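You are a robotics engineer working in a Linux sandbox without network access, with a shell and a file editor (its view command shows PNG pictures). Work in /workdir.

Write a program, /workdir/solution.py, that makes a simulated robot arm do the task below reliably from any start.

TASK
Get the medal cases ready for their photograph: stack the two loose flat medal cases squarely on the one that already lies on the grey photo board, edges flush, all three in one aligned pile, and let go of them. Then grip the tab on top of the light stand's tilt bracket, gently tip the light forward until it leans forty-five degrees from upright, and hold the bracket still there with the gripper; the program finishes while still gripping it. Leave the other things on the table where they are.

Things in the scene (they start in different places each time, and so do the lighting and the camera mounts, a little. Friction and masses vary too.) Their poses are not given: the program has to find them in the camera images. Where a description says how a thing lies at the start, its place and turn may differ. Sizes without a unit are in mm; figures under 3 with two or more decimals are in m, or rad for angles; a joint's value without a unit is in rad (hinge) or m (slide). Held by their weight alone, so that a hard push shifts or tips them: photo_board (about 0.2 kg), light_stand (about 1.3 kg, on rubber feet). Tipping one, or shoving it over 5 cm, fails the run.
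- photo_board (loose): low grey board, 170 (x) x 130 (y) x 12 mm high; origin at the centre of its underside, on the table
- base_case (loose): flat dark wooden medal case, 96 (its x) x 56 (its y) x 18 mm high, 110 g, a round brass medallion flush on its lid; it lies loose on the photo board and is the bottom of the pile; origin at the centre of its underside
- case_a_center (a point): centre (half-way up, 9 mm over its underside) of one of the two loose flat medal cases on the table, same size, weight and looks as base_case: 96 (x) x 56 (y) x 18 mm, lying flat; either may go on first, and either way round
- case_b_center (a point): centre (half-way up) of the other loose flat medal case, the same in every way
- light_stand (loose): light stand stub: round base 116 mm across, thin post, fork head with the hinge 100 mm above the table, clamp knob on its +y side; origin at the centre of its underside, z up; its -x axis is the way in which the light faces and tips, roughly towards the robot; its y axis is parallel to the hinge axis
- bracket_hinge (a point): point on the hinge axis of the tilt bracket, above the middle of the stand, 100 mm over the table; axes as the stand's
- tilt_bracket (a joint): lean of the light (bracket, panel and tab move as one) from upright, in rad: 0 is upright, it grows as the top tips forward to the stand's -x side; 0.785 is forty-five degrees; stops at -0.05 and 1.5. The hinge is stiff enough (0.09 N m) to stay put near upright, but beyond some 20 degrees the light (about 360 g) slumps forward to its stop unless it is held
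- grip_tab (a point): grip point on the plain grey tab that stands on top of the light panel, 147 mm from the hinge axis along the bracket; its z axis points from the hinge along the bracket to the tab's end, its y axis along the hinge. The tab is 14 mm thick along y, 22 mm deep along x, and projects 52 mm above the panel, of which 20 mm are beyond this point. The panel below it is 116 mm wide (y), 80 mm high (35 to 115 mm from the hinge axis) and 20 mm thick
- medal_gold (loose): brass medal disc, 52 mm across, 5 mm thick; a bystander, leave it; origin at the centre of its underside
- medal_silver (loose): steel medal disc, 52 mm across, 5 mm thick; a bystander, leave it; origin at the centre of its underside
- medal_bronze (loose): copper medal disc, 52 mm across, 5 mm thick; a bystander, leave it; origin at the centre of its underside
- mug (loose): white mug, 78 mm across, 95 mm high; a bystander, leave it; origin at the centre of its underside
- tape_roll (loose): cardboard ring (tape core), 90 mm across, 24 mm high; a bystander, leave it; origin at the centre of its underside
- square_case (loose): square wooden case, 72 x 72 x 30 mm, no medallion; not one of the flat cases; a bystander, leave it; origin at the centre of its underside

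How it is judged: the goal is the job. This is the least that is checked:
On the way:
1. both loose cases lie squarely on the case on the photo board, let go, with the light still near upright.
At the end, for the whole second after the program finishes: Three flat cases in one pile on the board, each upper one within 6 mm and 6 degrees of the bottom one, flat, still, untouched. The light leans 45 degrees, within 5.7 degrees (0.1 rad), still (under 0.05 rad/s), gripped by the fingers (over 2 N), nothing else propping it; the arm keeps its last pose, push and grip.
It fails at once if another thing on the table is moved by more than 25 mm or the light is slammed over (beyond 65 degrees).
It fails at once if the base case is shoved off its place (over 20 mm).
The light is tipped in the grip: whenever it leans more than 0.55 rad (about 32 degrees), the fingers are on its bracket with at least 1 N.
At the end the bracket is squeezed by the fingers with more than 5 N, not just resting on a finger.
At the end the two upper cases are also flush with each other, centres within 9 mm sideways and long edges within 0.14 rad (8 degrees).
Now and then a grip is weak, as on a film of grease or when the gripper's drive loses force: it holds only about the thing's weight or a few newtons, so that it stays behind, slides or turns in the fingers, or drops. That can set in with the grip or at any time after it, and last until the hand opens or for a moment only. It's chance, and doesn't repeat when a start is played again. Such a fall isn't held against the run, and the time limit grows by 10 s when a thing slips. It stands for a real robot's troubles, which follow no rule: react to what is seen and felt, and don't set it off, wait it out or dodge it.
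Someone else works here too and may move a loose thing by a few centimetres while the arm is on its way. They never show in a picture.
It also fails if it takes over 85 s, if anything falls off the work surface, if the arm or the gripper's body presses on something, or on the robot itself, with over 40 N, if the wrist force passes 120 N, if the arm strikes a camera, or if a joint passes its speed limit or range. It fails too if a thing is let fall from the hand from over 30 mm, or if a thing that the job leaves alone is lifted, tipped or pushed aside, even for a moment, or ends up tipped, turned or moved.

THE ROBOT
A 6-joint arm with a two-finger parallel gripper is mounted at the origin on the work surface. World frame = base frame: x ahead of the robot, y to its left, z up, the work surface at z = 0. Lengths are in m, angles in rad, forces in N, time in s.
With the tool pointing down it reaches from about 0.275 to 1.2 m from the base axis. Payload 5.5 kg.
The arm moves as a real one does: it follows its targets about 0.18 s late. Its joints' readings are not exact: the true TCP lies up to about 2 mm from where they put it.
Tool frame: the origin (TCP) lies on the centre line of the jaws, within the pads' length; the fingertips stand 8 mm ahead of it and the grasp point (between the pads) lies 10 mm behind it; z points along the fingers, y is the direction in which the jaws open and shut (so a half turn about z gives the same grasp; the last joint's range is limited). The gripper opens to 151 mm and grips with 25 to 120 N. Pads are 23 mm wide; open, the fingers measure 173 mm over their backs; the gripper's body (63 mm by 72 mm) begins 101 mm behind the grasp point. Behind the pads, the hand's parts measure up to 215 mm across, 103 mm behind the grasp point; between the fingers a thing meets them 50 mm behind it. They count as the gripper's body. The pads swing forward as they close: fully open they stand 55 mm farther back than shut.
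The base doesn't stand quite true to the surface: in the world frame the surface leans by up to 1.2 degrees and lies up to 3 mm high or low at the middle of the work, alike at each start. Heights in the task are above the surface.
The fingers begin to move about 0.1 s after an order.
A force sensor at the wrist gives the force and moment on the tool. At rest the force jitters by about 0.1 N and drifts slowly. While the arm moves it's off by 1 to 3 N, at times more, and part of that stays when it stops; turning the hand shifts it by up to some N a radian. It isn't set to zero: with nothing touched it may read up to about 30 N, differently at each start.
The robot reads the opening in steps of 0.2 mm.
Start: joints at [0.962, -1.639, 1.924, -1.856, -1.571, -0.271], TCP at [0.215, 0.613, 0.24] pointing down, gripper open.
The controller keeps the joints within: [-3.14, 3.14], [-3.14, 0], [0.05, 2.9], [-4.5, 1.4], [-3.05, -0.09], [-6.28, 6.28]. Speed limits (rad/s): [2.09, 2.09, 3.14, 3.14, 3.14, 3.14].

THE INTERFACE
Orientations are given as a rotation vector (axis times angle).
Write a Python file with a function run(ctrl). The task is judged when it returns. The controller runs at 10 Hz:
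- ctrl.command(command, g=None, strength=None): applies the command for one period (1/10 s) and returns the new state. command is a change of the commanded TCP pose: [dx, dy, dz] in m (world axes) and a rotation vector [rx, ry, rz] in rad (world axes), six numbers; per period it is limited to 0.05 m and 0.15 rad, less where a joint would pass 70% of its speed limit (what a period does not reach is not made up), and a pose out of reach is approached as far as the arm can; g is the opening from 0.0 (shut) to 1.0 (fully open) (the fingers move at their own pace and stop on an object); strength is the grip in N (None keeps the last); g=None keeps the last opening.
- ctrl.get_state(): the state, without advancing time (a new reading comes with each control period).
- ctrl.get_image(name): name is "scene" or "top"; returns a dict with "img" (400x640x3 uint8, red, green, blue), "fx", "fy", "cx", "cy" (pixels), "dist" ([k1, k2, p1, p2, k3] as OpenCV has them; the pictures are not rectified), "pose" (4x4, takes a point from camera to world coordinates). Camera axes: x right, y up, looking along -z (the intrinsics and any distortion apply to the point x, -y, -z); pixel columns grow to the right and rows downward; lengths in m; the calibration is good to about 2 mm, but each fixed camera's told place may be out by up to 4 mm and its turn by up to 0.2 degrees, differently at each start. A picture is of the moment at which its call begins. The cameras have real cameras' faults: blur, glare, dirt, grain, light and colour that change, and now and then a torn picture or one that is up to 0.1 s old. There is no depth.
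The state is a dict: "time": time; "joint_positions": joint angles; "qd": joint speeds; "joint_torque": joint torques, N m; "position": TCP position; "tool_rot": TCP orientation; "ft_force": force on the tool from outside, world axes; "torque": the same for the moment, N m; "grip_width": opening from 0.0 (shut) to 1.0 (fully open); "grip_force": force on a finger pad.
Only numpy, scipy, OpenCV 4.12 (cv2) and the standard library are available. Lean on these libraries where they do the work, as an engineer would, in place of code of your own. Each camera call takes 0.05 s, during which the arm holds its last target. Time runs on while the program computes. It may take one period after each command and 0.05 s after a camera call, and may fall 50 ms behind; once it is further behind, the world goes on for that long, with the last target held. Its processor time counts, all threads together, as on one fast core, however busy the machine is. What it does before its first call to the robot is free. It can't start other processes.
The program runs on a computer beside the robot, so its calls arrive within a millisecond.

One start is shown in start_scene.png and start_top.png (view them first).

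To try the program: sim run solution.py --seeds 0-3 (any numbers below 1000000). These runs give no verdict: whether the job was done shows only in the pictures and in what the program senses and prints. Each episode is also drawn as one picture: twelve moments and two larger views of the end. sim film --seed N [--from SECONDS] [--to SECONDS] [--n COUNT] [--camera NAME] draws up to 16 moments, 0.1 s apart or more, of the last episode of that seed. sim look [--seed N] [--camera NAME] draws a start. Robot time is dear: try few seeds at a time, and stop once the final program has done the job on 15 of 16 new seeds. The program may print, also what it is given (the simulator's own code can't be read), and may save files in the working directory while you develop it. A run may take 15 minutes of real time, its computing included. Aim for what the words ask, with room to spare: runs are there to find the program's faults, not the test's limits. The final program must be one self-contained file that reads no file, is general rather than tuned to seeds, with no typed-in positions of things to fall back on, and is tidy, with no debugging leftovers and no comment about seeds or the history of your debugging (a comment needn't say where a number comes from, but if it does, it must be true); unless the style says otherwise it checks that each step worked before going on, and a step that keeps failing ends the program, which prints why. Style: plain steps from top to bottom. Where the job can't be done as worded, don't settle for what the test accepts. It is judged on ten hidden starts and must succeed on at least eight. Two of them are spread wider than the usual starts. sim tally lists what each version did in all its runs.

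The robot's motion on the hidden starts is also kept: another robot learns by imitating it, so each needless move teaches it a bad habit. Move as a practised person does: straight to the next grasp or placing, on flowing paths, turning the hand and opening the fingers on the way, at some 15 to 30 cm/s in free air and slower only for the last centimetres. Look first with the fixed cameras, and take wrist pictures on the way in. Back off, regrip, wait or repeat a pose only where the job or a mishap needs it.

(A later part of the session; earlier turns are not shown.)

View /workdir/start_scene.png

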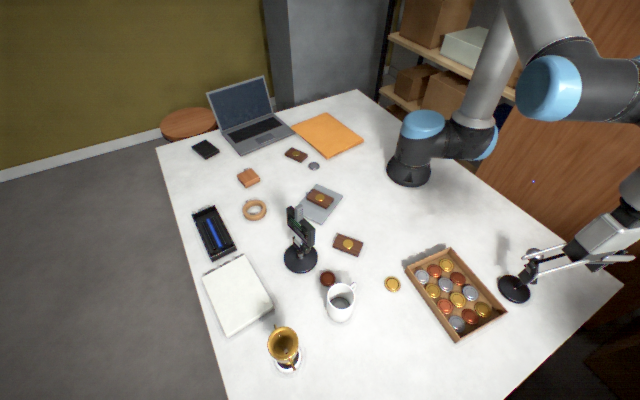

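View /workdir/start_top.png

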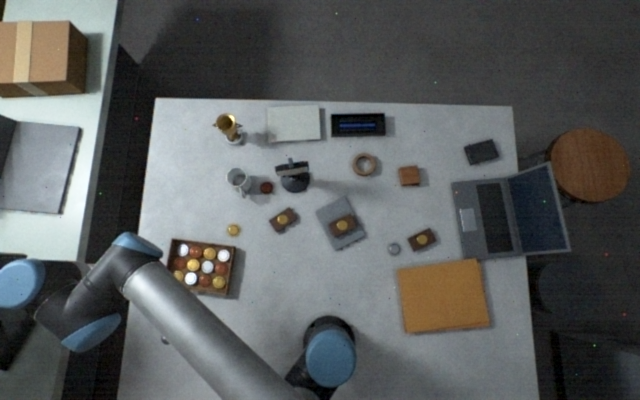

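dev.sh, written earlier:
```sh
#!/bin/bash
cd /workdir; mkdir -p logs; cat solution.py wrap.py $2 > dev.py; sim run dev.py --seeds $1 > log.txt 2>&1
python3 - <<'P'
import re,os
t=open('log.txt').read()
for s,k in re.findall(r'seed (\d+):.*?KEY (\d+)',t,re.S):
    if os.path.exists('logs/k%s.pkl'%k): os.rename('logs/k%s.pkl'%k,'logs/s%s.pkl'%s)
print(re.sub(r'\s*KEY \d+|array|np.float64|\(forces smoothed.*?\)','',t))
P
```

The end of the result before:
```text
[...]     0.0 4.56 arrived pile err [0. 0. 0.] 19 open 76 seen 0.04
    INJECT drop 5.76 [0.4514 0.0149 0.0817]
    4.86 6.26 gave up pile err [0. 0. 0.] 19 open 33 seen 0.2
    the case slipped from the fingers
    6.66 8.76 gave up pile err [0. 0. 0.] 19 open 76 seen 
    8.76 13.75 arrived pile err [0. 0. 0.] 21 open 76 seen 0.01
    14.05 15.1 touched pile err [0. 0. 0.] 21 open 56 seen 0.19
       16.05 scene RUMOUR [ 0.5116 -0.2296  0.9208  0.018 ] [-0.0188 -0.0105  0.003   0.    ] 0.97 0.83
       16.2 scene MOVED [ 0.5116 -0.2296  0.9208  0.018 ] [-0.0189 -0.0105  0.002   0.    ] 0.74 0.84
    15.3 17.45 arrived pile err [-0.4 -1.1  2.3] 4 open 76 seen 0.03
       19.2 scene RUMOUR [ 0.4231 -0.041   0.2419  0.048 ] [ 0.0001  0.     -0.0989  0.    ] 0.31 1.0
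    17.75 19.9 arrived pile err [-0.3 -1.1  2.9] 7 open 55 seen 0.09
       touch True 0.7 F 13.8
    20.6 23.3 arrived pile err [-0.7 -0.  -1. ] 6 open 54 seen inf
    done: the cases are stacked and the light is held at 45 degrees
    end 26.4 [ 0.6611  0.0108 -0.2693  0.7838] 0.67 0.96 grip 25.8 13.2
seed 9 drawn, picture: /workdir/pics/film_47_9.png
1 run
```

```bash
cd /workdir; python3 t5.py 6 8 9 4 5 7; python3 t6.py 4 5 6 7 8 9 | head -6
```

View /workdir/pics/a.png

```text
6 top [-1.1  0.4 -0.9] 1.0 0.69 | 6 scene [-0.3  0.8 -0. ] 1.0 0.95 | 
8 top [ 1.4 -4.4 -2.2] 0.08 1.0 | 8 scene [ 1.2  0.  -0.7] 1.0 1.0 | 
9 top [-0.8  0.5 10.3] 0.71 0.7 | 9 scene [-0.8 -0.2 -0. ] 1.0 0.93 | 
4 top [-3.4  0.6 -1.7] 0.96 0.63 | 4 scene [ 0.   0.5 -0.1] 1.0 0.98 | 
5 top [-0.4 -0.3  0.2] 1.0 0.7 | 5 scene [0.6 0.2 1.8] 1.0 1.0 | 
7 top [-1.4 -0.1 -0.5] 1.0 0.84 | 7 scene [-0.5  0.1 -0.1] 0.74 0.84 | 
4 [48.1 -3.9  8. ] [-0.2 -0.5 -0. ] [0.1 0.4 0.1] [nan nan nan] [nan nan nan] [nan nan nan] [nan nan nan]
5 [ 46.6   0.2 154. ] [ 0.2  0.5 -0.2] [ 0.  -0.1  0.1] [-0.7  0.5 -0.7] [-0.6  0.4 -1. ] [nan nan nan] [nan nan nan]
6 [ 49.8 -14.7  41.3] [nan nan nan] [ 0.1 -0.1  0.6] [nan nan nan] [nan nan nan] [nan nan nan] [nan nan nan]
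7 [ 48.1  -8.9 168.9] [ 0.1 -0.2 -0.2] [-0.3  0.2  0.3] [0.9 0.5 2.4] [ 0.1 -1.9  1.4] [-1.9  0.9 -0.7] [-1.3  0.4 -0.6]
8 [ 41.5 -11.2  18.7] [0.  0.3 2. ] [ 0.2 -0.2 -0.3] [ 0.8 -0.5 -2.7] [ 1.9 -2.6 -4.2] [nan nan nan] [nan nan nan]
9 [42.4 -4.  11. ] [nan nan nan] [-0.2 -0.   0.4] [nan nan nan] [nan nan nan] [nan nan nan] [nan nan nan]
```

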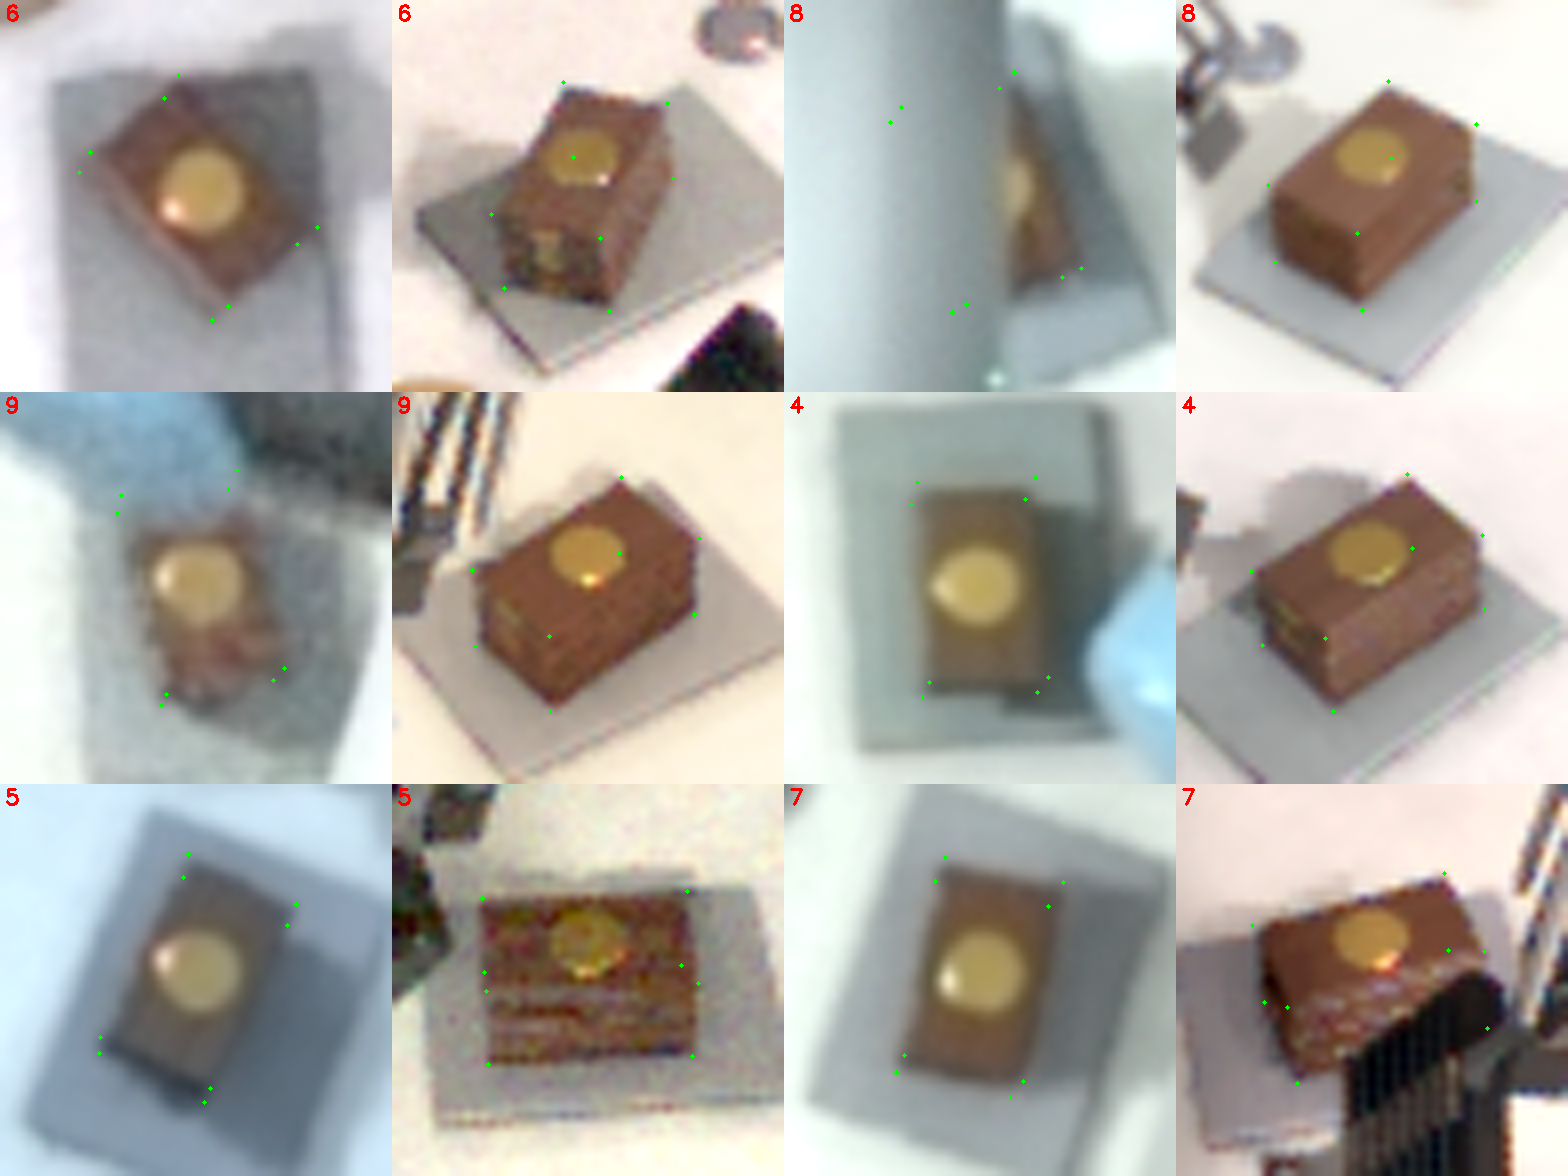

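```bash
cd /workdir; python3 - <<'E'
exec(open('ed.py').read())
rep('''        greys = [cv2.transform(s["img"].astype(np.float32), GREY_MIX) for s in shots]
        self.grey = cv2.GaussianBlur(np.median(greys, axis=0) if len(greys) > 1 else greys[0], (0, 0), 0.6)
''','''        mixed = [cv2.transform(s["img"].astype(np.float32), COLOUR_MIXES) for s in shots]
        self.image = cv2.GaussianBlur(np.median(mixed, axis=0) if len(mixed) > 1 else mixed[0], (0, 0), 0.6)
        self.grey = cv2.extractChannel(self.image, 0)
''')
rep('''        weights, pixels, normals, _ = view.outline(shape)''','''        weights, pixels, normals, parts = view.outline(shape)
        mix = np.array([kind == DARK for _, kind in shape], int)[parts]''')
rep('''        profiles = sample(view.grey, pixels[:, None] + offsets[:, None] * normals[:, None])
''','''        profiles = sample(view.image, pixels[:, None] + offsets[:, None] * normals[:, None])
        profiles = profiles[np.arange(len(mix)), :, mix]
''')
rep('''GREY_MIX = np.float32([[0.4, 0.45, 0.15]])
''','''# Two mixes of red, green and blue: plain grey, and one in which wood is darker than a shadow.
COLOUR_MIXES = np.float32([[0.4, 0.45, 0.15], [-0.8, 1.0, 0.8]])
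''')
save()
E
cat > t9.py <<'E'
from solution import *
import solution as S
import pickle,glob
np.set_printoptions(precision=2,suppress=True,linewidth=200)
items=[]
for f in sorted(glob.glob('logs/s*')):
    if f in ('logs/s14.pkl',): continue
    L=pickle.load(open(f,'rb'));T=L['tab'];base=T['pile'][0];seen=set()
    st0=[th[1][0] for t,i,nv,th in L['fits'] if len(th)==5][0]
    for t,i,nv,th in L['fits']:
        p,sh,su=th[0]
        if nv==1 and len(p)==6 and p[3]>.04 and np.hypot(*(p-base)[:2])<.004 and sh>.5 and su>.6 and i not in seen and L['img'][i][1]['grip_force']<1:
            seen.add(i);n,st,im=L['img'][i];items.append((f,n,st,im,T['corr'][n],st0,base,p[3]))
print(len(items))
class C:
    def __init__(s,st): s.st=st
    def get_state(s): return s.st
for mix in ([.4,.45,.15],[-.4,.8,.6],[-.8,1,.8],[-1.3,1.3,1]):
  S.COLOUR_MIXES[1]=mix;R={}
  for f,n,st,im,corr,st0,base,h in items:
    v=View([im],corr);v.hide(Robot(C(st)).solids()+[a for a,k in stand_shape(st0)[1:4]])
    k=round((h-.03)/.018);below=[(case_shape(base+[0,0,0,.018*j,0,0])[0][0],BLANK) for j in range(k)]
    for nm,shp in (('top-only',lambda p:case_shape(p)+below),('whole',lambda p:[(box([.096,.056,h-.012],z=.012-h)@case_frame(p)[1].T+case_frame(p)[0],DARK),case_shape(p)[1]])):
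        p0=np.r_[base[:3],h,0,0];th=Thing(shp,p0,FLAT_CASE);fit([v],[th]);R.setdefault((nm,n),[]).append(np.r_[(th.pose-p0)[:3]*[1e3,1e3,57.3],th.support])
  for k,r in sorted(R.items()): r=np.array(r);print(mix,k,len(r),r.mean(0),r.std(0),np.percentile(abs(r[:,2]),[90,100]))
for s in range(20):
    d=pickle.load(open('data/s%02d.pkl'%s,'rb'));S.COLOUR_MIXES[1]=[-.8,1,.8]
    class D:
        i=0
        def get_state(s): return d['state']
        def get_image(s,n): s.i+=1;return d[n][s.i%3]
    t=Table(Robot(D()));t.survey();top=t.views['top'];o=[]
    for c in t.pile+t.loose:
        lid,ax=case_frame(c.pose)
        near,far=(sample(top.grey,top.project(CIRCLE*r@ax.T+lid-UP*.018)[None]) for r in ([.066,.05,0],.13))
        o.append(1-np.percentile(near,70)/np.percentile(far,70))
    print(s,np.array(o),np.array([x.support for x in [t.mug,t.stand]+t.pile+t.loose]),t.mug.pose,t.pile[0].pose[2]%np.pi)
E
OMP_NUM_THREADS=1 python3 t9.py
```

```text
129
[0.4, 0.45, 0.15] ('top-only', 'scene') 102 [-0.39  0.31 -0.59  0.91] [1.11 1.2  1.4  0.11] [2.1  5.01]
[0.4, 0.45, 0.15] ('top-only', 'top') 27 [-0.23  1.13 -0.19  0.95] [0.65 0.88 1.08 0.08] [2.19 3.24]
[0.4, 0.45, 0.15] ('whole', 'scene') 102 [-0.26  0.55  0.08  0.92] [0.91 0.69 0.78 0.07] [1.25 2.72]
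[0.4, 0.45, 0.15] ('whole', 'top') 27 [-0.49  0.54  1.05  0.71] [0.7  1.01 2.38 0.11] [ 2.35 10.34]
[-0.4, 0.8, 0.6] ('top-only', 'scene') 102 [-0.27  0.51 -0.51  0.95] [1.14 1.1  1.29 0.08] [2.05 4.94]
[-0.4, 0.8, 0.6] ('top-only', 'top') 27 [-0.24  1.13 -0.18  0.96] [0.66 0.89 1.46 0.06] [2.82 3.77]
[-0.4, 0.8, 0.6] ('whole', 'scene') 102 [-0.29  0.47  0.21  0.96] [0.89 0.74 0.84 0.05] [1.43 3.  ]
[-0.4, 0.8, 0.6] ('whole', 'top') 27 [-0.49  0.26  0.92  0.75] [0.7  1.26 2.05 0.11] [2.88 8.88]
[-0.8, 1, 0.8] ('top-only', 'scene') 102 [-0.22  0.6  -0.44  0.96] [1.12 1.04 1.3  0.07] [2.27 4.52]
[-0.8, 1, 0.8] ('top-only', 'top') 27 [-0.24  1.11 -0.24  0.96] [0.66 0.91 1.45 0.06] [2.39 4.31]
[-0.8, 1, 0.8] ('whole', 'scene') 102 [-0.31  0.46  0.27  0.97] [0.89 0.75 0.9  0.04] [1.49 3.12]
[-0.8, 1, 0.8] ('whole', 'top') 27 [-0.51  0.2   0.82  0.77] [0.71 1.33 2.17 0.1 ] [2.31 8.94]
[-1.3, 1.3, 1] ('top-only', 'scene') 102 [-0.19  0.68 -0.41  0.97] [1.15 1.03 1.4  0.05] [2.18 5.67]
[-1.3, 1.3, 1] ('top-only', 'top') 27 [-0.25  1.12 -0.21  0.96] [0.66 0.9  1.31 0.06] [2.23 4.35]
[-1.3, 1.3, 1] ('whole', 'scene') 102 [-0.33  0.43  0.33  0.97] [0.9  0.77 0.96 0.04] [1.68 3.11]
[-1.3, 1.3, 1] ('whole', 'top') 27 [-0.51  0.13  0.79  0.78] [0.66 1.35 1.96 0.1 ] [2.52 7.97]
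0 [0.33 0.   0.04] [0.57 0.88 0.95 0.84 0.96] [0.58 0.42] 0.19622594056904677
1 [0.46 0.03 0.05] [0.57 0.96 0.78 0.99 0.97] [0.48 0.51] 0.9063286558715485
2 [0.49 0.06 0.07] [0.47 0.88 0.78 0.91 0.96] [0.45 0.54] 2.698103068541086
3 [0.33 0.05 0.04] [0.58 0.98 0.87 0.89 0.86] [0.44 0.38] 2.894380727605156
4 [0.42 0.02 0.04] [0.79 0.91 0.85 0.83 0.87] [0.46 0.47] 0.14229750326955098
5 [0.42 0.05 0.08] [0.61 0.91 0.84 0.93 0.88] [0.51 0.42] 2.6933443856661476
6 [0.44 0.08 0.09] [0.84 0.91 0.81 0.91 0.89] [0.47 0.51] 0.7326888264243744
7 [ 0.39 -0.01  0.05] [0.8  0.87 0.86 0.9  0.88] [0.51 0.51] 2.9475221145459676
8 [ 0.46  0.02 -0.06] [0.47 0.94 0.91 0.97 0.88] [0.53 0.36] 0.32775990393753823
9 [0.35 0.07 0.04] [0.33 0.93 0.82 0.94 0.93] [0.5  0.48] 0.1926381894629341
10 [0.35 0.05 0.03] [0.7  0.92 0.85 0.98 0.99] [0.44 0.46] 2.9291398882190673
11 [ 0.3  -0.01  0.01] [0.53 0.92 0.84 0.86 0.89] [0.49 0.32] 2.661925818463985
12 [0.43 0.15 0.02] [0.52 0.92 0.91 0.96 0.96] [0.59 0.34] 3.046823768171453
13 [0.4  0.09 0.07] [0.64 0.89 0.85 0.92 0.96] [0.56 0.4 ] 2.936765824050416
14 [0.47 0.14 0.04] [0.61 0.94 0.82 0.91 0.94] [0.61 0.4 ] 0.40884852423632
15 [0.45 0.01 0.07] [0.76 0.85 0.89 0.95 0.9 ] [0.45 0.47] 1.1646660185456827
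16 [0.39 0.04 0.01] [0.59 0.91 0.77 1.   0.91] [0.51 0.44] 1.7470879882691468
17 [0.35 0.04 0.07] [0.68 0.86 0.82 0.97 0.99] [0.57 0.34] 1.958958202809452
18 [0.43 0.03 0.04] [0.52 0.88 0.84 0.99 0.93] [0.56 0.41] 3.1285930558045765
19 [0.4  0.08 0.08] [0.58 0.89 0.88 0.99 0.86] [0.53 0.41] 2.9532598975322073
```

```bash
cd /workdir; python3 - <<'E'
exec(open('ed.py').read())
rep("[-0.8, 1.0, 0.8]","[-0.5, 0.8, 0.7]")
between("def board_shape","def stand_base_shape","")
between("    @staticmethod\n    def signs_of_board","    def share_in_view",'''    @staticmethod
    def signs_of_board(top, case):
        """Evidence that a case lies on the board: its height, and darker ground close around it."""
        lid, axes = case_frame(case.pose)
        near, far = (np.percentile(top.brightness(CIRCLE * radii @ axes.T + lid - UP * CASE[2]), 70)
                     for radii in ([0.066, 0.05, 0], 0.13))
        return (case.pose[3] - CASE[2]) / BOARD_HEIGHT + 4 * (1 - near / far)

''')
rep('''    def mask_of(''','''    def brightness(self, points):
        return sample(self.grey, self.project(points)[None])

    def mask_of(''')
between("def looks_white","def follow(",'''def looks_white(view, thing):
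    """Whether a thing's outline is about as bright as the table."""
    table = view.brightness(np.array([above_table(x, y, 0) for x, y in work_area_cells(0.112)]))
    return np.percentile(view.brightness(vertices(thing.shape_of(thing.pose))), 25) > 0.6 * np.median(table)


''')
between("    def add_to_pile","    def find_stray",'''    def add_to_pile(self):
        below = [(case.solids()[0], BLANK) for case in self.pile]
        self.pile.append(Thing(lambda pose: case_shape(pose) + below, self.next_place(), PLACED_CASE))

''')
rep("table.add_to_pile(table.next_place())","table.add_to_pile()")
rep('''            if case.pose[3] == levels[-1]:
                self.loose.remove(case)
                self.add_to_pile(case.pose, WELL_SEEN)
''','')
rep("case.pose, case.sightings, case.rumour = found.pose, WELL_SEEN, None","case.pose, case.slack, case.sightings, case.rumour = found.pose, FLAT_CASE, WELL_SEEN, None")
rep('''UPRIGHT_CASE = np''','''PLACED_CASE = np.array([0.01, 0.01, 0.04, 0, 0, 0])     # the pads have squared it
UPRIGHT_CASE = np''')
rep("FLUSH_TURN = 0.004, 0.08","FLUSH_TURN = 0.004, 0.085")
save()
E
sed -n '/^# -* the robot/,$p' solution.py; awk 'length>120' solution.py; ./dev.sh 100-107 | grep -v -e drawn -e touch\ True -e RUMOUR
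```

```text
# --------------------------------------------------------------- the robot

class Robot:
    """Keeps the commanded pose and the latest readings."""

    def __init__(self, ctrl):
        self.ctrl = ctrl
        self.state = ctrl.get_state()
        self.goal_pos, self.goal_rot = self.pos, self.rot
        self.home = self.pos
        self.step = np.zeros(6)
        self.held = None        # corners of the case in the hand, in the tool frame
        self.forces = [self.state["ft_force"]] * 6

    @property
    def pos(self):
        return self.state["position"] + TCP_OFFSET

    @property
    def rot(self):
        return Rotation.from_rotvec(self.state["tool_rot"]).as_matrix()

    @property
    def opening(self):
        return self.state["grip_width"] * FULL_OPENING

    @property
    def jolt(self):
        """Change of the wrist force over the last half second."""
        return self.forces[-1] - np.mean(self.forces[-6:-3], axis=0)

    @property
    def grips_firmly(self):
        return self.state["grip_force"] > 0.5 * GRIP

    def solids(self):
        rot, pos = self.rot, self.pos
        return [s @ rot.T + pos for s in hand_solids(self.opening, self.held)] + arm_solids(self.state["joint_positions"])

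    def command(self, pos=None, rot=None, opening=None):
        shift = np.zeros(3) if pos is None else limited(pos - self.goal_pos, 0.04)
        twist = np.zeros(3) if rot is None else limited(turn_between(self.goal_rot, rot), 0.145)
        self.step = np.r_[shift, twist]
        self.state = self.ctrl.command(self.step, None if opening is None else opening / FULL_OPENING, GRIP)
        self.goal_pos, self.goal_rot = self.goal_pos + shift, turned(self.goal_rot, twist)
        self.forces = self.forces[1:] + [self.state["ft_force"]]

    def brake(self):
        """Come to a smooth stop, but break off a descent at once."""
        step = self.step
        floor = self.pos[2] + 0.01 if step[2] < 0 else -np.inf
        for share in (0.6, 0.25, 0.0):
            pos = self.goal_pos + step[:3] * share
            self.command(np.r_[pos[:2], max(pos[2], floor)], turned(self.goal_rot, step[3:] * share))

    def ease_off(self):
        """Stop pushing down: take the target back up to where the hand is."""
        self.command(np.r_[self.goal_pos[:2], self.pos[2] + 0.0003])

    def close(self):
        """Shut the fingers and wait until they have stopped."""
        for period in range(15):
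            before = self.opening
            self.command(opening=0.0)
            if self.grips_firmly or (period > 2 and abs(self.opening - before) < 0.0005):
                return

    def open(self, opening):
        """Open the fingers and wait until they are clear of what they held."""
        for _ in range(10):
            self.command(opening=opening)
            if self.opening > opening - JAW_ROOM * 0.7:
                return


# --------------------------------------------------------------- the table

CAMERAS = ("top", "scene")
FLAT_CASE = np.array([0.01, 0.01, 0.2, 0, 0, 0])
PLACED_CASE = np.array([0.01, 0.01, 0.04, 0, 0, 0])     # the pads have squared it
UPRIGHT_CASE = np.array([0.01, 0.01, 0.2, 0.015, 0, 0])
FALLEN_CASE = np.array([0.01, 0.01, 0.2, 0.015, 0.2, 0.2])
CASE_YAWS = np.radians(np.arange(0, 180, 12))
CASE_VARIANTS = np.array([[0, 0, yaw, 0, 0, 0] for yaw in CASE_YAWS - CASE_YAWS[7]])
STAND_VARIANTS = np.array([[0, 0, yaw, 0] for yaw in np.linspace(-0.36, 0.36, 7)])
WELL_SEEN = 12


class Table:
    """Where the things are, kept up to date from the cameras."""

    def __init__(self, robot):
        self.robot = robot
        self.views = {}
        self.camera = "top"
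        self.stand = self.mug = None
        self.pile, self.loose = [], []

    def look(self, name, shots=1):
        correction = self.views[name].correction if name in self.views else np.zeros(7)
        self.views[name] = View([self.robot.ctrl.get_image(name) for _ in range(shots)], correction)
        return self.views[name]

    def look_past_arm(self, name, shots=1):
        view = self.look(name, shots)
        view.hide(self.robot.solids())
        return view

    def tall_solids(self):
        return self.stand.solids()[1:] + [cylinder(MUG_RADIUS, 0, MUG_HEIGHT) + above_table(*self.mug.pose, 0)]

    def survey(self):
        """Correct the cameras and find the stand, the mug and the three cases. Returns whether it worked."""
        views = top, scene = [self.look(name, shots=3) for name in CAMERAS]
        foot = Thing(robot_foot_shape, [], [])
        fit(views, [foot], cameras_too=True, reaches=(4, 2))

        cells = work_area_cells(0.112)
        bases = search([scene], Thing(stand_base_shape, [0, 0], [0.01] * 2), cells, 0, 0.057, count=3)
        x, y = best_fits(views, bases)[0].pose
        stand = Thing(stand_shape, np.zeros(4), [0.01, 0.01, 0.2, 0.1])
        guesses = [[x, y, yaw, lean] for yaw in np.arange(-1.2, 1.3, 0.15) for lean in (0.04, 0.16)]
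        yaw = search(views, stand, guesses, 0, 0.003)[0].pose[2]
        self.stand = best_fits(views, [stand.at([x, y, yaw, lean]) for lean in (0.02, 0.1, 0.18)])[0]

        rims = search([top], Thing(mug_rim_shape, [0, 0], [0.01] * 2), work_area_cells(0.28), MUG_HEIGHT, 0.141, count=12)
        white_rims = [rim for rim in rims if all(looks_white(view, rim) for view in views)]
        self.mug = best_fits(views, (white_rims or rims)[:4])[0]

        scene.hide(self.tall_solids())
        cases = self.find_cases(views, UPRIGHT_CASE, (CASE[2], BOARD_HEIGHT + CASE[2]))[:3]
        if len(cases) < 3 or min(thing.support for thing in cases + [self.stand]) < 0.45:
            return False
        cases.sort(key=lambda case: -self.signs_of_board(top, case))
        for case, floor in zip(cases, (BOARD_HEIGHT, 0, 0)):
            case.pose[3], case.slack = floor + CASE[2], FLAT_CASE
        fit(views, [foot, self.stand] + cases, cameras_too=True)
        scene.hidden[:] = 0
        fit(views, [self.stand])
        for thing in cases + [self.stand]:
            thing.sightings = WELL_SEEN
        self.pile, self.loose = cases[:1], cases[1:]
        return True

    @staticmethod
    def find_cases(views, slack, heights):
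        """Cases picked out by the top camera, then given height and yaw by both; the likeliest first."""
        case, usual, eye = Thing(case_shape, np.zeros(6), slack), 0.024, views[0].eye
        guesses = [[x, y, yaw, usual, 0, 0] for x, y in work_area_cells(0.28) for yaw in CASE_YAWS]
        candidates = []
        for match in search(views[:1], case, guesses, usual, 0.141, count=5):
            on_ray = [(*(eye[:2] + (match.pose[:2] - eye[:2]) * (eye[2] - h) / (eye[2] - usual)), h) for h in heights]
            guesses = [[x, y, yaw, h, 0, 0] for x, y, h in on_ray for yaw in CASE_YAWS]
            candidates += search(views, case, guesses, usual, 0.003)
        return best_fits(views, candidates)

    @staticmethod
    def signs_of_board(top, case):
        """Evidence that a case lies on the board: its height, and darker ground close around it."""
        lid, axes = case_frame(case.pose)
        near, far = (np.percentile(top.brightness(CIRCLE * radii @ axes.T + lid - UP * CASE[2]), 70)
                     for radii in ([0.066, 0.05, 0], 0.13))
        return (case.pose[3] - CASE[2]) / BOARD_HEIGHT + 4 * (1 - near / far)

    def share_in_view(self, name, points):
        view = self.views[name]
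        return 1 - masked(view.mask_of(self.robot.solids() + self.tall_solids()), view.project(points)).mean()

    def glance(self, subject, cases=None):
        """Follow the stand and the cases in one picture. The cameras take turns, if both are of use."""
        cases = cases or self.loose + self.pile[-1:]
        if not self.in_doubt():
            other = CAMERAS[self.camera == CAMERAS[0]]
            wanted = [case for case in cases if case is subject or case.sightings < 3]
            if not wanted or any(self.share_in_view(other, CUBE_GRID @ c.solids()[0]) > 0.3 for c in wanted):
                self.camera = other
        view = self.look_past_arm(self.camera)
        follow(view, self.stand, STAND_VARIANTS, 0)
        view.hide(self.tall_solids())
        for case in sorted(cases, key=lambda c: -c.pose[3]):
            if follow(view, case, CASE_VARIANTS, case.pose[3]):
                case.seen_from = np.linalg.norm(case_frame(case.pose)[0] - self.robot.pos)
            view.hide(case.solids()[:1])

    def measure_lean(self):
        """The light's lean as the cameras show it, or the expected one if they can't make it out."""
        views = [self.look_past_arm(name) for name in CAMERAS]
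        seen = best_fits(views, [self.stand.at(self.stand.pose + [0, 0, 0, d]) for d in (0, -0.1, 0.1)])[0]
        return (seen if seen.support > 0.6 else self.stand).pose[3]

    def in_doubt(self):
        return any(thing.rumour is not None for thing in self.pile[-1:] + self.loose + [self.stand])

    def next_place(self):
        """The pose that a case must take to lie squarely on the pile."""
        return self.pile[0].pose + [0, 0, 0, len(self.pile) * CASE[2], 0, 0]

    def add_to_pile(self):
        below = [(case.solids()[0], BLANK) for case in self.pile]
        self.pile.append(Thing(lambda pose: case_shape(pose) + below, self.next_place(), PLACED_CASE))

    def find_stray(self, case):
        """Look all over the table for a loose case whose place is unknown. Returns whether it was found."""
        views = [self.look_past_arm(name, shots=3) for name in CAMERAS]
        for view in views:
            view.hide(self.tall_solids())
        known = [case_frame(other.pose)[0] for other in self.pile + self.loose if other is not case]
        for found in self.find_cases(views, FALLEN_CASE, np.arange(CASE[2], 0.07, 0.012)):
            gaps = np.array(known) - case_frame(found.pose)[0]
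            if found.support < 0.55 or np.any(np.linalg.norm(gaps * [0.3, 0.3, 1], axis=1) < 0.009):
                continue
            levels = np.array([CASE[2], BOARD_HEIGHT + CASE[2], self.next_place()[3]])
            level = levels[np.argmin(abs(levels - found.pose[3]))]
            if np.linalg.norm(found.pose[4:]) < 0.07 and abs(level - found.pose[3]) < 0.004:
                found.pose[3:], found.slack = [level, 0, 0], FLAT_CASE
                fit(views, [found])
            case.pose, case.slack, case.sightings, case.rumour = found.pose, FLAT_CASE, WELL_SEEN, None
            return True
        return False

    def pile_is_askew(self):
        error = self.pile[-1].pose - self.pile[0].pose
        askew = np.linalg.norm(error[:2]) > FLUSH_SHIFT or abs(np.sin(error[2])) > FLUSH_TURN
        return askew and self.pile[-1].sightings >= 2

    def clearance(self, points, mug_radius=MUG_RADIUS + MUG_HANDLE):
        """Distance from the stand and the mug to the nearest of each set of points."""
        hinge, axes = bracket_frame(self.stand.pose)
        local = (points - hinge) @ axes
        return np.min([distance_to_box(local, PANEL), distance_to_box(local, TAB),
                       distance_to_cylinder(points, hinge, 0.058, 0.015),
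                       distance_to_cylinder(points, hinge, 0.045, 0.135),
                       distance_to_cylinder(points, self.mug.pose, mug_radius, MUG_HEIGHT)], axis=0).min(-1)


# ------------------------------------------------------------------ motion

def hand_points(opening, held=None):
    return np.vstack([CUBE_GRID @ s for s in hand_solids(opening, held)])


def plan_path(robot, table, goal_pos, goal_rot, opening, lead_in):
    """The shortest clear arc that leaves upwards and comes down on the goal.

    Returns closely spaced positions and, for each, the share of the hand's turn that is done.
    """
    start, twist = robot.goal_pos, turn_between(robot.goal_rot, goal_rot)
    low = start[2] < 0.09
    a = start + UP * (max(0.012, 0.035 - start[2]) if low else 0)
    b = goal_pos + UP * lead_in
    sideways = limited(np.cross(b - a, UP) * 10, 1.0)
    middle, hop = (a[2] + b[2]) / 2, min(0.04, np.linalg.norm((b - a)[:2]) / 2)
    arcs = []
    for rise, fall, bulge in itertools.product((0, 0.07, 0.16, 0.3), (0, 0.07, 0.16, 0.3),
                                               (0, 0.15, -0.15, 0.3, -0.3, 0.5, -0.5)):
        over_a = np.r_[a[:2], max(a[2] + hop * low, middle) + rise]
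        over_b = np.r_[b[:2], max(b[2] + hop, middle) + fall]
        arcs.append([a, over_a, (over_a + over_b) / 2 + sideways * bulge, over_b, b])
    phase = np.linspace(0, 1, 121)
    arcs = BPoly(np.swapaxes(arcs, 0, 1)[:, None], [0, 1])(phase).swapaxes(0, 1)
    lengths = np.linalg.norm(np.diff(arcs, axis=1), axis=2).sum(1)
    share = phase ** 2 * (3 - 2 * phase)

    rots = Rotation.from_rotvec(share[::6, None] * twist).as_matrix() @ robot.goal_rot
    hand = hand_points(opening, robot.held) @ rots.transpose(0, 2, 1)
    best, best_cost = None, np.inf
    for index in np.argsort(lengths):
        if lengths[index] > best_cost:
            break
        stops = arcs[index, ::6]
        room = table.clearance(hand + stops[:, None])
        wanted = np.minimum(CLEARANCE, np.minimum(room[0] + 0.2 * np.linalg.norm(stops - a, axis=1),
                                                  room[-1] + 0.2 * np.linalg.norm(stops - b, axis=1)))
        radii = np.linalg.norm(stops[:, :2], axis=1)
        cramped = max(0, min(0.33, radii[0], radii[-1]) - radii.min())
        cost = lengths[index] + 25 * (max(0, (wanted - room).max()) + cramped)
        if cost < best_cost:
            best, best_cost = arcs[index], cost
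    path = np.vstack([np.linspace(start, a, 15)[:-1], best, np.linspace(b, goal_pos, 40)[1:]])
    share = np.r_[np.zeros(14), share, np.ones(39)]
    moving = np.r_[True, np.linalg.norm(np.diff(path, axis=0), axis=1) > 1e-7]
    return path[moving], share[moving]


def speed_limits(path, along, angles):
    """The fastest speed at each point of a path, for its bends and the hand's turn."""
    heading = np.gradient(path, along, axis=0)
    bend = np.linalg.norm(np.gradient(heading, along, axis=0), axis=1)
    limits = np.min([np.full(len(path), SPEED), np.maximum(np.sqrt(1.2 / (bend + 1e-6)), 0.08),
                     TURN_RATE / (np.gradient(angles, along) + 1e-6)], axis=0)
    for i in reversed(range(len(path) - 1)):
        limits[i] = min(limits[i], np.sqrt(limits[i + 1] ** 2 + 2 * ACCELERATION * (along[i + 1] - along[i])))
    return limits


def travel(robot, table, goal_of, give_up, subject=None, opening=None, lead_in=0.03, crawl=lambda: 0):
    """Take the hand to goal_of(), which follows the subject as the cameras see it on the way.

    The last lead_in metres go straight down, the last crawl() metres slowly enough to stop at a touch.
    Returns "arrived", "touched" when the hand meets something, or "gave up".
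    """
    start_rot, (goal_pos, goal_rot) = robot.goal_rot, goal_of()
    twist = turn_between(start_rot, goal_rot)
    path, share = plan_path(robot, table, goal_pos, goal_rot, opening or robot.opening, lead_in)
< truncated lines 305-359 >
...h + JAW_ROOM) @ rot.T + pos for pos, rot in grips])
        return min(table.clearance(points, MUG_RADIUS), table.clearance(points) + 0.01, 0.012)

    width, angle = (CASE[0], np.pi / 2) if room(CASE[0], np.pi / 2) > room(CASE[1], 0) + 0.005 else (CASE[1], 0)
    return width, angle + nearest_half_turn(robot, case_grip(case.pose, width, angle)[1])


def find_again(robot, table, case):
    """Find a case that got away: where it lay before, or else with the arm drawn out of the cameras' way."""
    case.sightings, case.rumour, before = 0, None, case.pose
    for _ in range(3):
        table.glance(case, [case])
    if case.sightings >= 2 and np.linalg.norm(case.pose[:2] - before[:2]) < 0.008:
        return
    spot, rot = CIRCLE * 0.09 + above_table(*robot.pos[:2], CASE[2]), robot.goal_rot

    def spot_in_view():
        arm = robot.solids()
        return not any(masked(view.mask_of(arm), view.project(spot)).any() for view in table.views.values())

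    for far_enough in (spot_in_view, lambda: False):
        travel(robot, table, lambda: (robot.home, rot), far_enough)
        if table.find_stray(case):
            return
    raise Failure("lost sight of a case")


def pick_up(robot, table, case, width, angle):
    """Go to the case and grip it. Returns whether it is in the fingers."""
    def goal():
        return case_grip(case.pose, width, angle)

    def crawl():
        return GRIP_DEPTH if np.any(case.pose[4:]) or case.seen_from > 0.16 else 0

    outcome = travel(robot, table, goal, table.pile_is_askew, case, width + JAW_ROOM, crawl=crawl)
    if outcome == "gave up":
        return False
    if outcome == "arrived" or robot.pos[2] < goal()[0][2] + 0.006:
        robot.close()
        if abs(robot.opening - width) < 0.004:
            return True
        robot.open(width + JAW_ROOM)
    print("missed the case")
    find_again(robot, table, case)
    return False


def touch_down(robot):
    """Lower the held case the last millimetres. Returns whether it came to rest on something."""
    for _ in range(16):
        robot.command(robot.goal_pos - UP * 0.0005)
        if robot.jolt[2] > 2.5:
            robot.ease_off()
            return True
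    return False


def put_on_pile(robot, table, case, width, angle):
    """Carry the gripped case to the pile, set it down and let go."""
    def goal():
        pos, rot = case_grip(table.next_place(), width, angle)
        return pos + UP * 0.0015, rot

    def dropped():
        return robot.opening < width - 0.006

    table.loose.remove(case)
    robot.held = (case.solids()[0] - robot.pos) @ robot.rot
    angle += nearest_half_turn(robot, goal()[1])
    for _ in range(3):
        outcome = travel(robot, table, goal, lambda: robot.state["grip_force"] < 0.2 or dropped(), table.pile[-1],
                         lead_in=0.02, crawl=lambda: 0 if robot.grips_firmly else GRIP_DEPTH)
        if outcome != "gave up" or dropped():
            break
    resting = outcome == "touched" or (outcome == "arrived" and touch_down(robot))
    robot.held = None
    if dropped():
        print("the case slipped from the fingers")
        robot.open(width + JAW_ROOM)
        table.loose.append(case)
        find_again(robot, table, case)
    elif resting:
        robot.open(width + JAW_ROOM)
        table.add_to_pile()
    else:
        raise Failure("the held case would not come to rest on the pile")


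def tab_grip(stand_pose, angle):
    """TCP pose that holds the tab. The hand leans back from the bracket, so it ends up near vertical."""
    hinge, axes = bracket_frame(stand_pose)
    rot = axes @ turn("y", GOAL_LEAN - FINAL_PITCH) @ DOWNWARD @ turn("z", angle)
    return hinge + axes[:, 2] * TAB_RADIUS + rot[:, 2] * 0.010, rot


def reach_for_tab(robot, table):
    """Bring the open fingers about the tab. Returns whether they got there."""
    angle = nearest_half_turn(robot, tab_grip(table.stand.pose, 0)[1])
    if np.linalg.norm(tab_grip(table.stand.pose, angle)[0] - robot.pos) < 0.005:
        return True
    return travel(robot, table, lambda: tab_grip(table.stand.pose, angle), table.pile_is_askew,
                  table.stand, TAB_THICKNESS + 2 * JAW_ROOM, lead_in=0.04) == "arrived"


def swing_light(robot, table, lean, unloaded, give_up):
    """Swing the gripped tab about the hinge to a lean, yielding to forces that would shift the stand."""
    pose = table.stand.pose
    angle = nearest_half_turn(robot, tab_grip(pose, 0)[1])
    give, rate = robot.goal_pos - tab_grip(pose, angle)[0], 0.0
    while abs(lean - pose[3]) > 1e-6 and not give_up():
        rate = min(rate + 0.1, TIP_RATE, 3.5 * abs(lean - pose[3]) + 0.03)
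        pose[3] += np.clip(lean - pose[3], -rate * PERIOD, rate * PERIOD)
        axes = bracket_frame(pose)[1]
        load = (robot.forces[-1] - unloaded) @ axes * [0, 1, 1]
        give += axes @ limited(np.sign(load) * np.maximum(abs(load) - 2.5, 0) * 0.00004, 0.001)
        pos, rot = tab_grip(pose, angle)
        robot.command(pos + give, rot)


def tip_light(robot, table):
    """Grip the tab and tip the light until the cameras show it at its goal.

    Returns False, with the light standing and the fingers open, if the tab has to be gripped afresh.
    """
    robot.command()
    unloaded = robot.forces[-1]
    robot.close()
    if abs(robot.opening - TAB_THICKNESS) > 0.005:
        print("missed the tab")
        robot.open(TAB_THICKNESS + 2 * JAW_ROOM)
        return False
    for _ in range(6):
        swing_light(robot, table, GOAL_LEAN, unloaded, give_up=lambda: not robot.grips_firmly)
        if robot.grips_firmly:
            for _ in range(4):
                robot.command()
            table.stand.pose[3] = table.measure_lean()
            robot.command()
            if robot.grips_firmly and abs(table.stand.pose[3] - GOAL_LEAN) < 0.05:
                return True
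        if not robot.grips_firmly:
            print("the grip on the tab is weak")
            upright = min(table.stand.pose[3], SAFE_LEAN)
            swing_light(robot, table, upright, unloaded, give_up=lambda: robot.grips_firmly)
        if not robot.grips_firmly:
            robot.command()
            robot.open(TAB_THICKNESS + 2 * JAW_ROOM)
            table.stand.pose[3] = table.measure_lean()
            return False
    raise Failure("the light does not follow the hand to its goal")


def run(ctrl):
    robot = Robot(ctrl)
    table = Table(robot)
    try:
        if not any(table.survey() for _ in range(3)):
            raise Failure("could not find the three cases and the light stand")
        for _ in range(12):
            if table.pile_is_askew():
                print("the top case is not flush")
                table.loose.insert(0, table.pile.pop())
            if table.loose:
                case = min(table.loose, key=lambda c: np.linalg.norm(c.pose[:2] - robot.pos[:2]) - 100 * c.pose[3])
                width, angle = choose_grip(robot, table, case)
                if pick_up(robot, table, case, width, angle):
                    put_on_pile(robot, table, case, width, angle)
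            elif reach_for_tab(robot, table) and tip_light(robot, table):
                print("done: the cases are stacked and the light is held at 45 degrees")
                return
        raise Failure("too many attempts went wrong")
    except Failure as failure:
        print("stopped:", failure)
        return [s @ rot.T + pos for s in hand_solids(self.opening, self.held)] + arm_solids(self.state["joint_positions"])
        rims = search([top], Thing(mug_rim_shape, [0, 0], [0.01] * 2), work_area_cells(0.28), MUG_HEIGHT, 0.141, count=12)
seed 100: ran (20.47 s, 0.97 s of it while the program computed)
  peaks : {'wrist_N': 21.64, 'joint_speed': 0.5}
  printed:
    stand [0.5742 0.1467 0.046  0.1798] mug [0.5181 0.3744] cases [([ 0.4384, -0.0607,  0.0739]), ([ 0.5406, -0.3044,  0.243 ]), ([0.4509, 0.0877, 1.8295])]
    0.0 4.88 arrived pile err [0. 0. 0.] 20 open 76 seen 0.06
    5.17 7.38 arrived pile err [0. 0. 0.] 22 open 56 seen 0.13
    8.28 10.38 arrived pile err [-1.8 -1.4 -1.5] 3 open 76 seen 0.12
    10.68 12.88 arrived pile err [-1.7 -1.5 -2.2] 7 open 55 seen 0.07
    13.47 16.18 arrived pile err [-0.1 -0.2  0.2] 4 open 54 seen inf
    done: the cases are stacked and the light is held at 45 degrees
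    end 19.18 [0.5746 0.1466 0.0528 0.7888] 0.76 0.92 grip 24.7 13.2
seed 101: ran (21.12 s, 1.57 s of it while the program computed)
  peaks : {'wrist_N': 11.18, 'joint_speed': 0.39}
  printed:
    stand [0.6814 0.0458 0.1204 0.0717] mug [0.5132 0.4453] cases [([ 0.4625, -0.0006,  0.8617]), ([ 0.4307, -0.3148,  0.3967]), ([0.5871, 0.1491, 1.5782])]
    0.0 5.37 arrived pile err [0. 0. 0.] 17 open 76 seen 0.04
    5.67 7.77 arrived pile err [0. 0. 0.] 17 open 55 seen 0.36
    8.47 10.82 arrived pile err [-0.   0.6  0. ] 4 open 76 seen 0.03
    11.12 13.47 arrived pile err [-0.1  0.6  0.1] 9 open 55 seen 0.05
    14.07 16.52 arrived pile err [-0.8  0.1 -0.9] 4 open 54 seen inf
    done: the cases are stacked and the light is held at 45 degrees
    end 19.82 [0.6814 0.0462 0.1169 0.7856] 0.69 0.97 grip 24.7 13.2
seed 102: ran (21.02 s, 1.02 s of it while the program computed)
  peaks : {'wrist_N': 14.4, 'joint_speed': 0.41}; upsets: ['case_a was moved 26 mm at 3.3 s']
  printed:
    stand [ 0.6673  0.0122 -0.0092  0.0284] mug [0.6192 0.3577] cases [([ 0.5101, -0.1908,  2.6076]), ([0.5984, 0.1441, 1.7316]), ([ 0.5822, -0.3696,  2.6632])]
       3.97 scene MOVED [0.5984 0.1441 1.7315 0.018 ] [-0.0248  0.0074 -0.0025  0.    ] 0.71 1.0
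    0.0 5.22 arrived pile err [0. 0. 0.] 22 open 76 seen 0.03
    5.52 8.22 arrived pile err [0. 0. 0.] 28 open 55 seen 0.04
    8.92 10.77 arrived pile err [-0.8  2.2 -0.8] 2 open 76 seen 0.14
    11.07 12.92 arrived pile err [-0.7  2.2 -1. ] 5 open 55 seen 0.08
    13.62 16.32 arrived pile err [ 2.  2. -1.] 5 open 54 seen inf
    done: the cases are stacked and the light is held at 45 degrees
    end 19.72 [ 0.6671  0.0123 -0.0168  0.776 ] 0.65 0.89 grip 24.8 13.2
seed 103: ran (31.86 s, 1.11 s of it while the program computed)
  peaks : {'wrist_N': 19.09, 'joint_speed': 0.45}; upsets: ['case_a was moved 18 mm at 2.5 s']
  printed:
    stand [ 0.6408  0.0806 -0.5688  0.0081] mug [0.492  0.5179] cases [([ 0.5017, -0.0574,  0.7249]), ([0.3482, 0.2715, 1.6473]), ([ 0.4533, -0.3753,  2.5285])]
       3.01 scene MOVED [0.3482 0.2715 1.6471 0.018 ] [ 0.0001 -0.0185  0.0043  0.    ] 1.0 0.96
    0.0 4.26 arrived pile err [0. 0. 0.] 19 open 76 seen 0.03
    4.56 7.11 arrived pile err [0. 0. 0.] 23 open 55 seen 0.07
    7.81 10.16 arrived pile err [ 0.7  1.2 -0.4] 4 open 76 seen 0.03
    10.46 12.81 arrived pile err [ 0.7  1.3 -0.3] 9 open 55 seen 0.05
    13.41 14.76 gave up pile err [-0.9 -0.1 23.6] 2 open 54 seen inf
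    the top case is not flush
    14.76 16.66 arrived pile err [ 0.7  1.3 -0.3] 9 open 76 seen 0.02
    missed the case
    16.96 18.06 arrived pile err [ 0.7  1.3 -0.3] 9 open 76 seen 0.01
    missed the case
    18.36 19.56 arrived pile err [ 0.7  1.3 -0.3] 9 open 76 seen 0.01
    missed the case
    19.86 20.96 arrived pile err [ 0.7  1.3 -0.3] 9 open 76 seen 0.01
    missed the case
    21.26 22.36 arrived pile err [ 0.7  1.3 -0.3] 9 open 76 seen 0.01
    missed the case
    22.76 23.86 arrived pile err [ 0.7  1.3 -0.3] 9 open 76 seen 0.01
    missed the case
    24.26 25.36 arrived pile err [ 0.7  1.3 -0.3] 9 open 76 seen 0.01
    missed the case
    25.86 26.96 arrived pile err [ 0.7  1.3 -0.3] 9 open 76 seen 0.01
    missed the case
    27.46 28.66 arrived pile err [ 0.7  1.3 -0.3] 9 open 76 seen 0.01
    28.96 29.86 arrived pile err [ 0.7  1.3 -0.3] 9 open 59 seen 0.05
    stopped: too many attempts went wrong
    end 30.56 [ 0.5023 -0.0562  0.717   0.048   0.      0.    ] 0.02 0.0 grip 0.0 73.5
seed 104: ran (21.61 s, 1.71 s of it while the program computed)
  peaks : {'wrist_N': 12.77, 'joint_speed': 0.59}
  printed:
    stand [0.5932 0.1336 0.4301 0.0501] mug [0.474  0.4887] cases [([0.4403, 0.0264, 2.6822]), ([ 0.6498, -0.2462,  1.2948]), ([0.5464, 0.3328, 1.3036])]
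    0.0 4.91 arrived pile err [0. 0. 0.] 18 open 76 seen 0.06
    5.21 7.76 arrived pile err [0. 0. 0.] 22 open 55 seen 0.15
    8.46 11.01 arrived pile err [-2.1  0.9 -0.5] 3 open 76 seen 0.04
    11.31 13.76 arrived pile err [-2.1  0.8 -0.5] 8 open 55 seen 0.06
    14.46 17.01 arrived pile err [-0.8  0.2  0.9] 3 open 54 seen inf
    done: the cases are stacked and the light is held at 45 degrees
    end 20.31 [0.5936 0.1338 0.4195 0.7803] 0.73 0.91 grip 25.2 13.2
seed 105: ran (21.77 s, 1.68 s of it while the program computed)
  peaks : {'wrist_N': 9.34, 'joint_speed': 0.53}; upsets: ['case_a was moved 29 mm at 4.0 s']
  printed:
    stand [ 0.5817 -0.035  -0.2058  0.1154] mug [0.4921 0.3678] cases [([ 0.3939, -0.1814,  0.1175]), ([0.5538, 0.1635, 2.939 ]), ([ 0.3748, -0.4015,  1.1219])]
       4.62 scene MOVED [0.5538 0.1635 2.9386 0.018 ] [ 0.0224  0.0189 -0.0005  0.    ] 0.9 0.99
    0.0 5.88 arrived pile err [0. 0. 0.] 19 open 76 seen 0.02
    6.17 8.97 arrived pile err [0. 0. 0.] 24 open 55 seen 0.14
    9.68 11.78 arrived pile err [-0.4  0.7 -0. ] 3 open 76 seen 0.03
    12.07 14.07 arrived pile err [-0.4  0.8  0.1] 7 open 55 seen 0.04
    14.68 17.27 arrived pile err [-0.2  0.8 -0.5] 4 open 54 seen inf
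    done: the cases are stacked and the light is held at 45 degrees
    end 20.48 [ 0.5815 -0.035  -0.209   0.7753] 0.69 0.94 grip 24.7 13.2
seed 106: ran (20.67 s, 1.67 s of it while the program computed)
  peaks : {'wrist_N': 8.89, 'joint_speed': 0.46}
  printed:
    stand [ 0.6134  0.0553 -0.3267  0.0502] mug [0.5055 0.5529] cases [([ 0.4138, -0.1807,  2.5611]), ([0.3872, 0.2491, 0.516 ]), ([ 0.4603, -0.3456,  0.2955])]
    0.0 4.77 arrived pile err [0. 0. 0.] 18 open 76 seen 0.04
    5.07 7.97 arrived pile err [0. 0. 0.] 24 open 55 seen 0.07
    8.67 10.52 arrived pile err [ 1.1  1.1 -0.1] 1 open 76 seen 0.12
    10.82 12.67 arrived pile err [ 1.1  1.3 -0. ] 2 open 55 seen 0.13
    13.27 16.07 arrived pile err [ 0.3  2.  -0.1] 3 open 54 seen inf
    done: the cases are stacked and the light is held at 45 degrees
    end 19.37 [ 0.6131  0.0552 -0.3337  0.7679] 0.75 0.96 grip 24.8 13.2
seed 107: ran (20.84 s, 1.14 s of it while the program computed)
  peaks : {'wrist_N': 13.27, 'joint_speed': 0.35}
  printed:
    stand [0.5666 0.1339 0.2362 0.175 ] mug [0.5708 0.3701] cases [([ 0.4747, -0.1928,  0.5697]), ([0.4449, 0.3398, 0.0394]), ([ 0.4682, -0.3402,  2.6576])]
    0.0 4.14 arrived pile err [0. 0. 0.] 18 open 76 seen 0.02
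    4.44 7.84 arrived pile err [0. 0. 0.] 26 open 55 seen 0.04
    8.64 10.64 arrived pile err [-0.9  1.2 -1.4] 4 open 76 seen 0.02
    10.94 12.94 arrived pile err [-0.8  1.2 -1.5] 7 open 55 seen 0.07
    13.64 16.54 arrived pile err [-0.1  1.2 -0.3] 5 open 54 seen inf
    done: the cases are stacked and the light is held at 45 degrees
    end 19.54 [0.5673 0.1337 0.2209 0.7633] 0.72 0.98 grip 25.3 13.2
8 run
```

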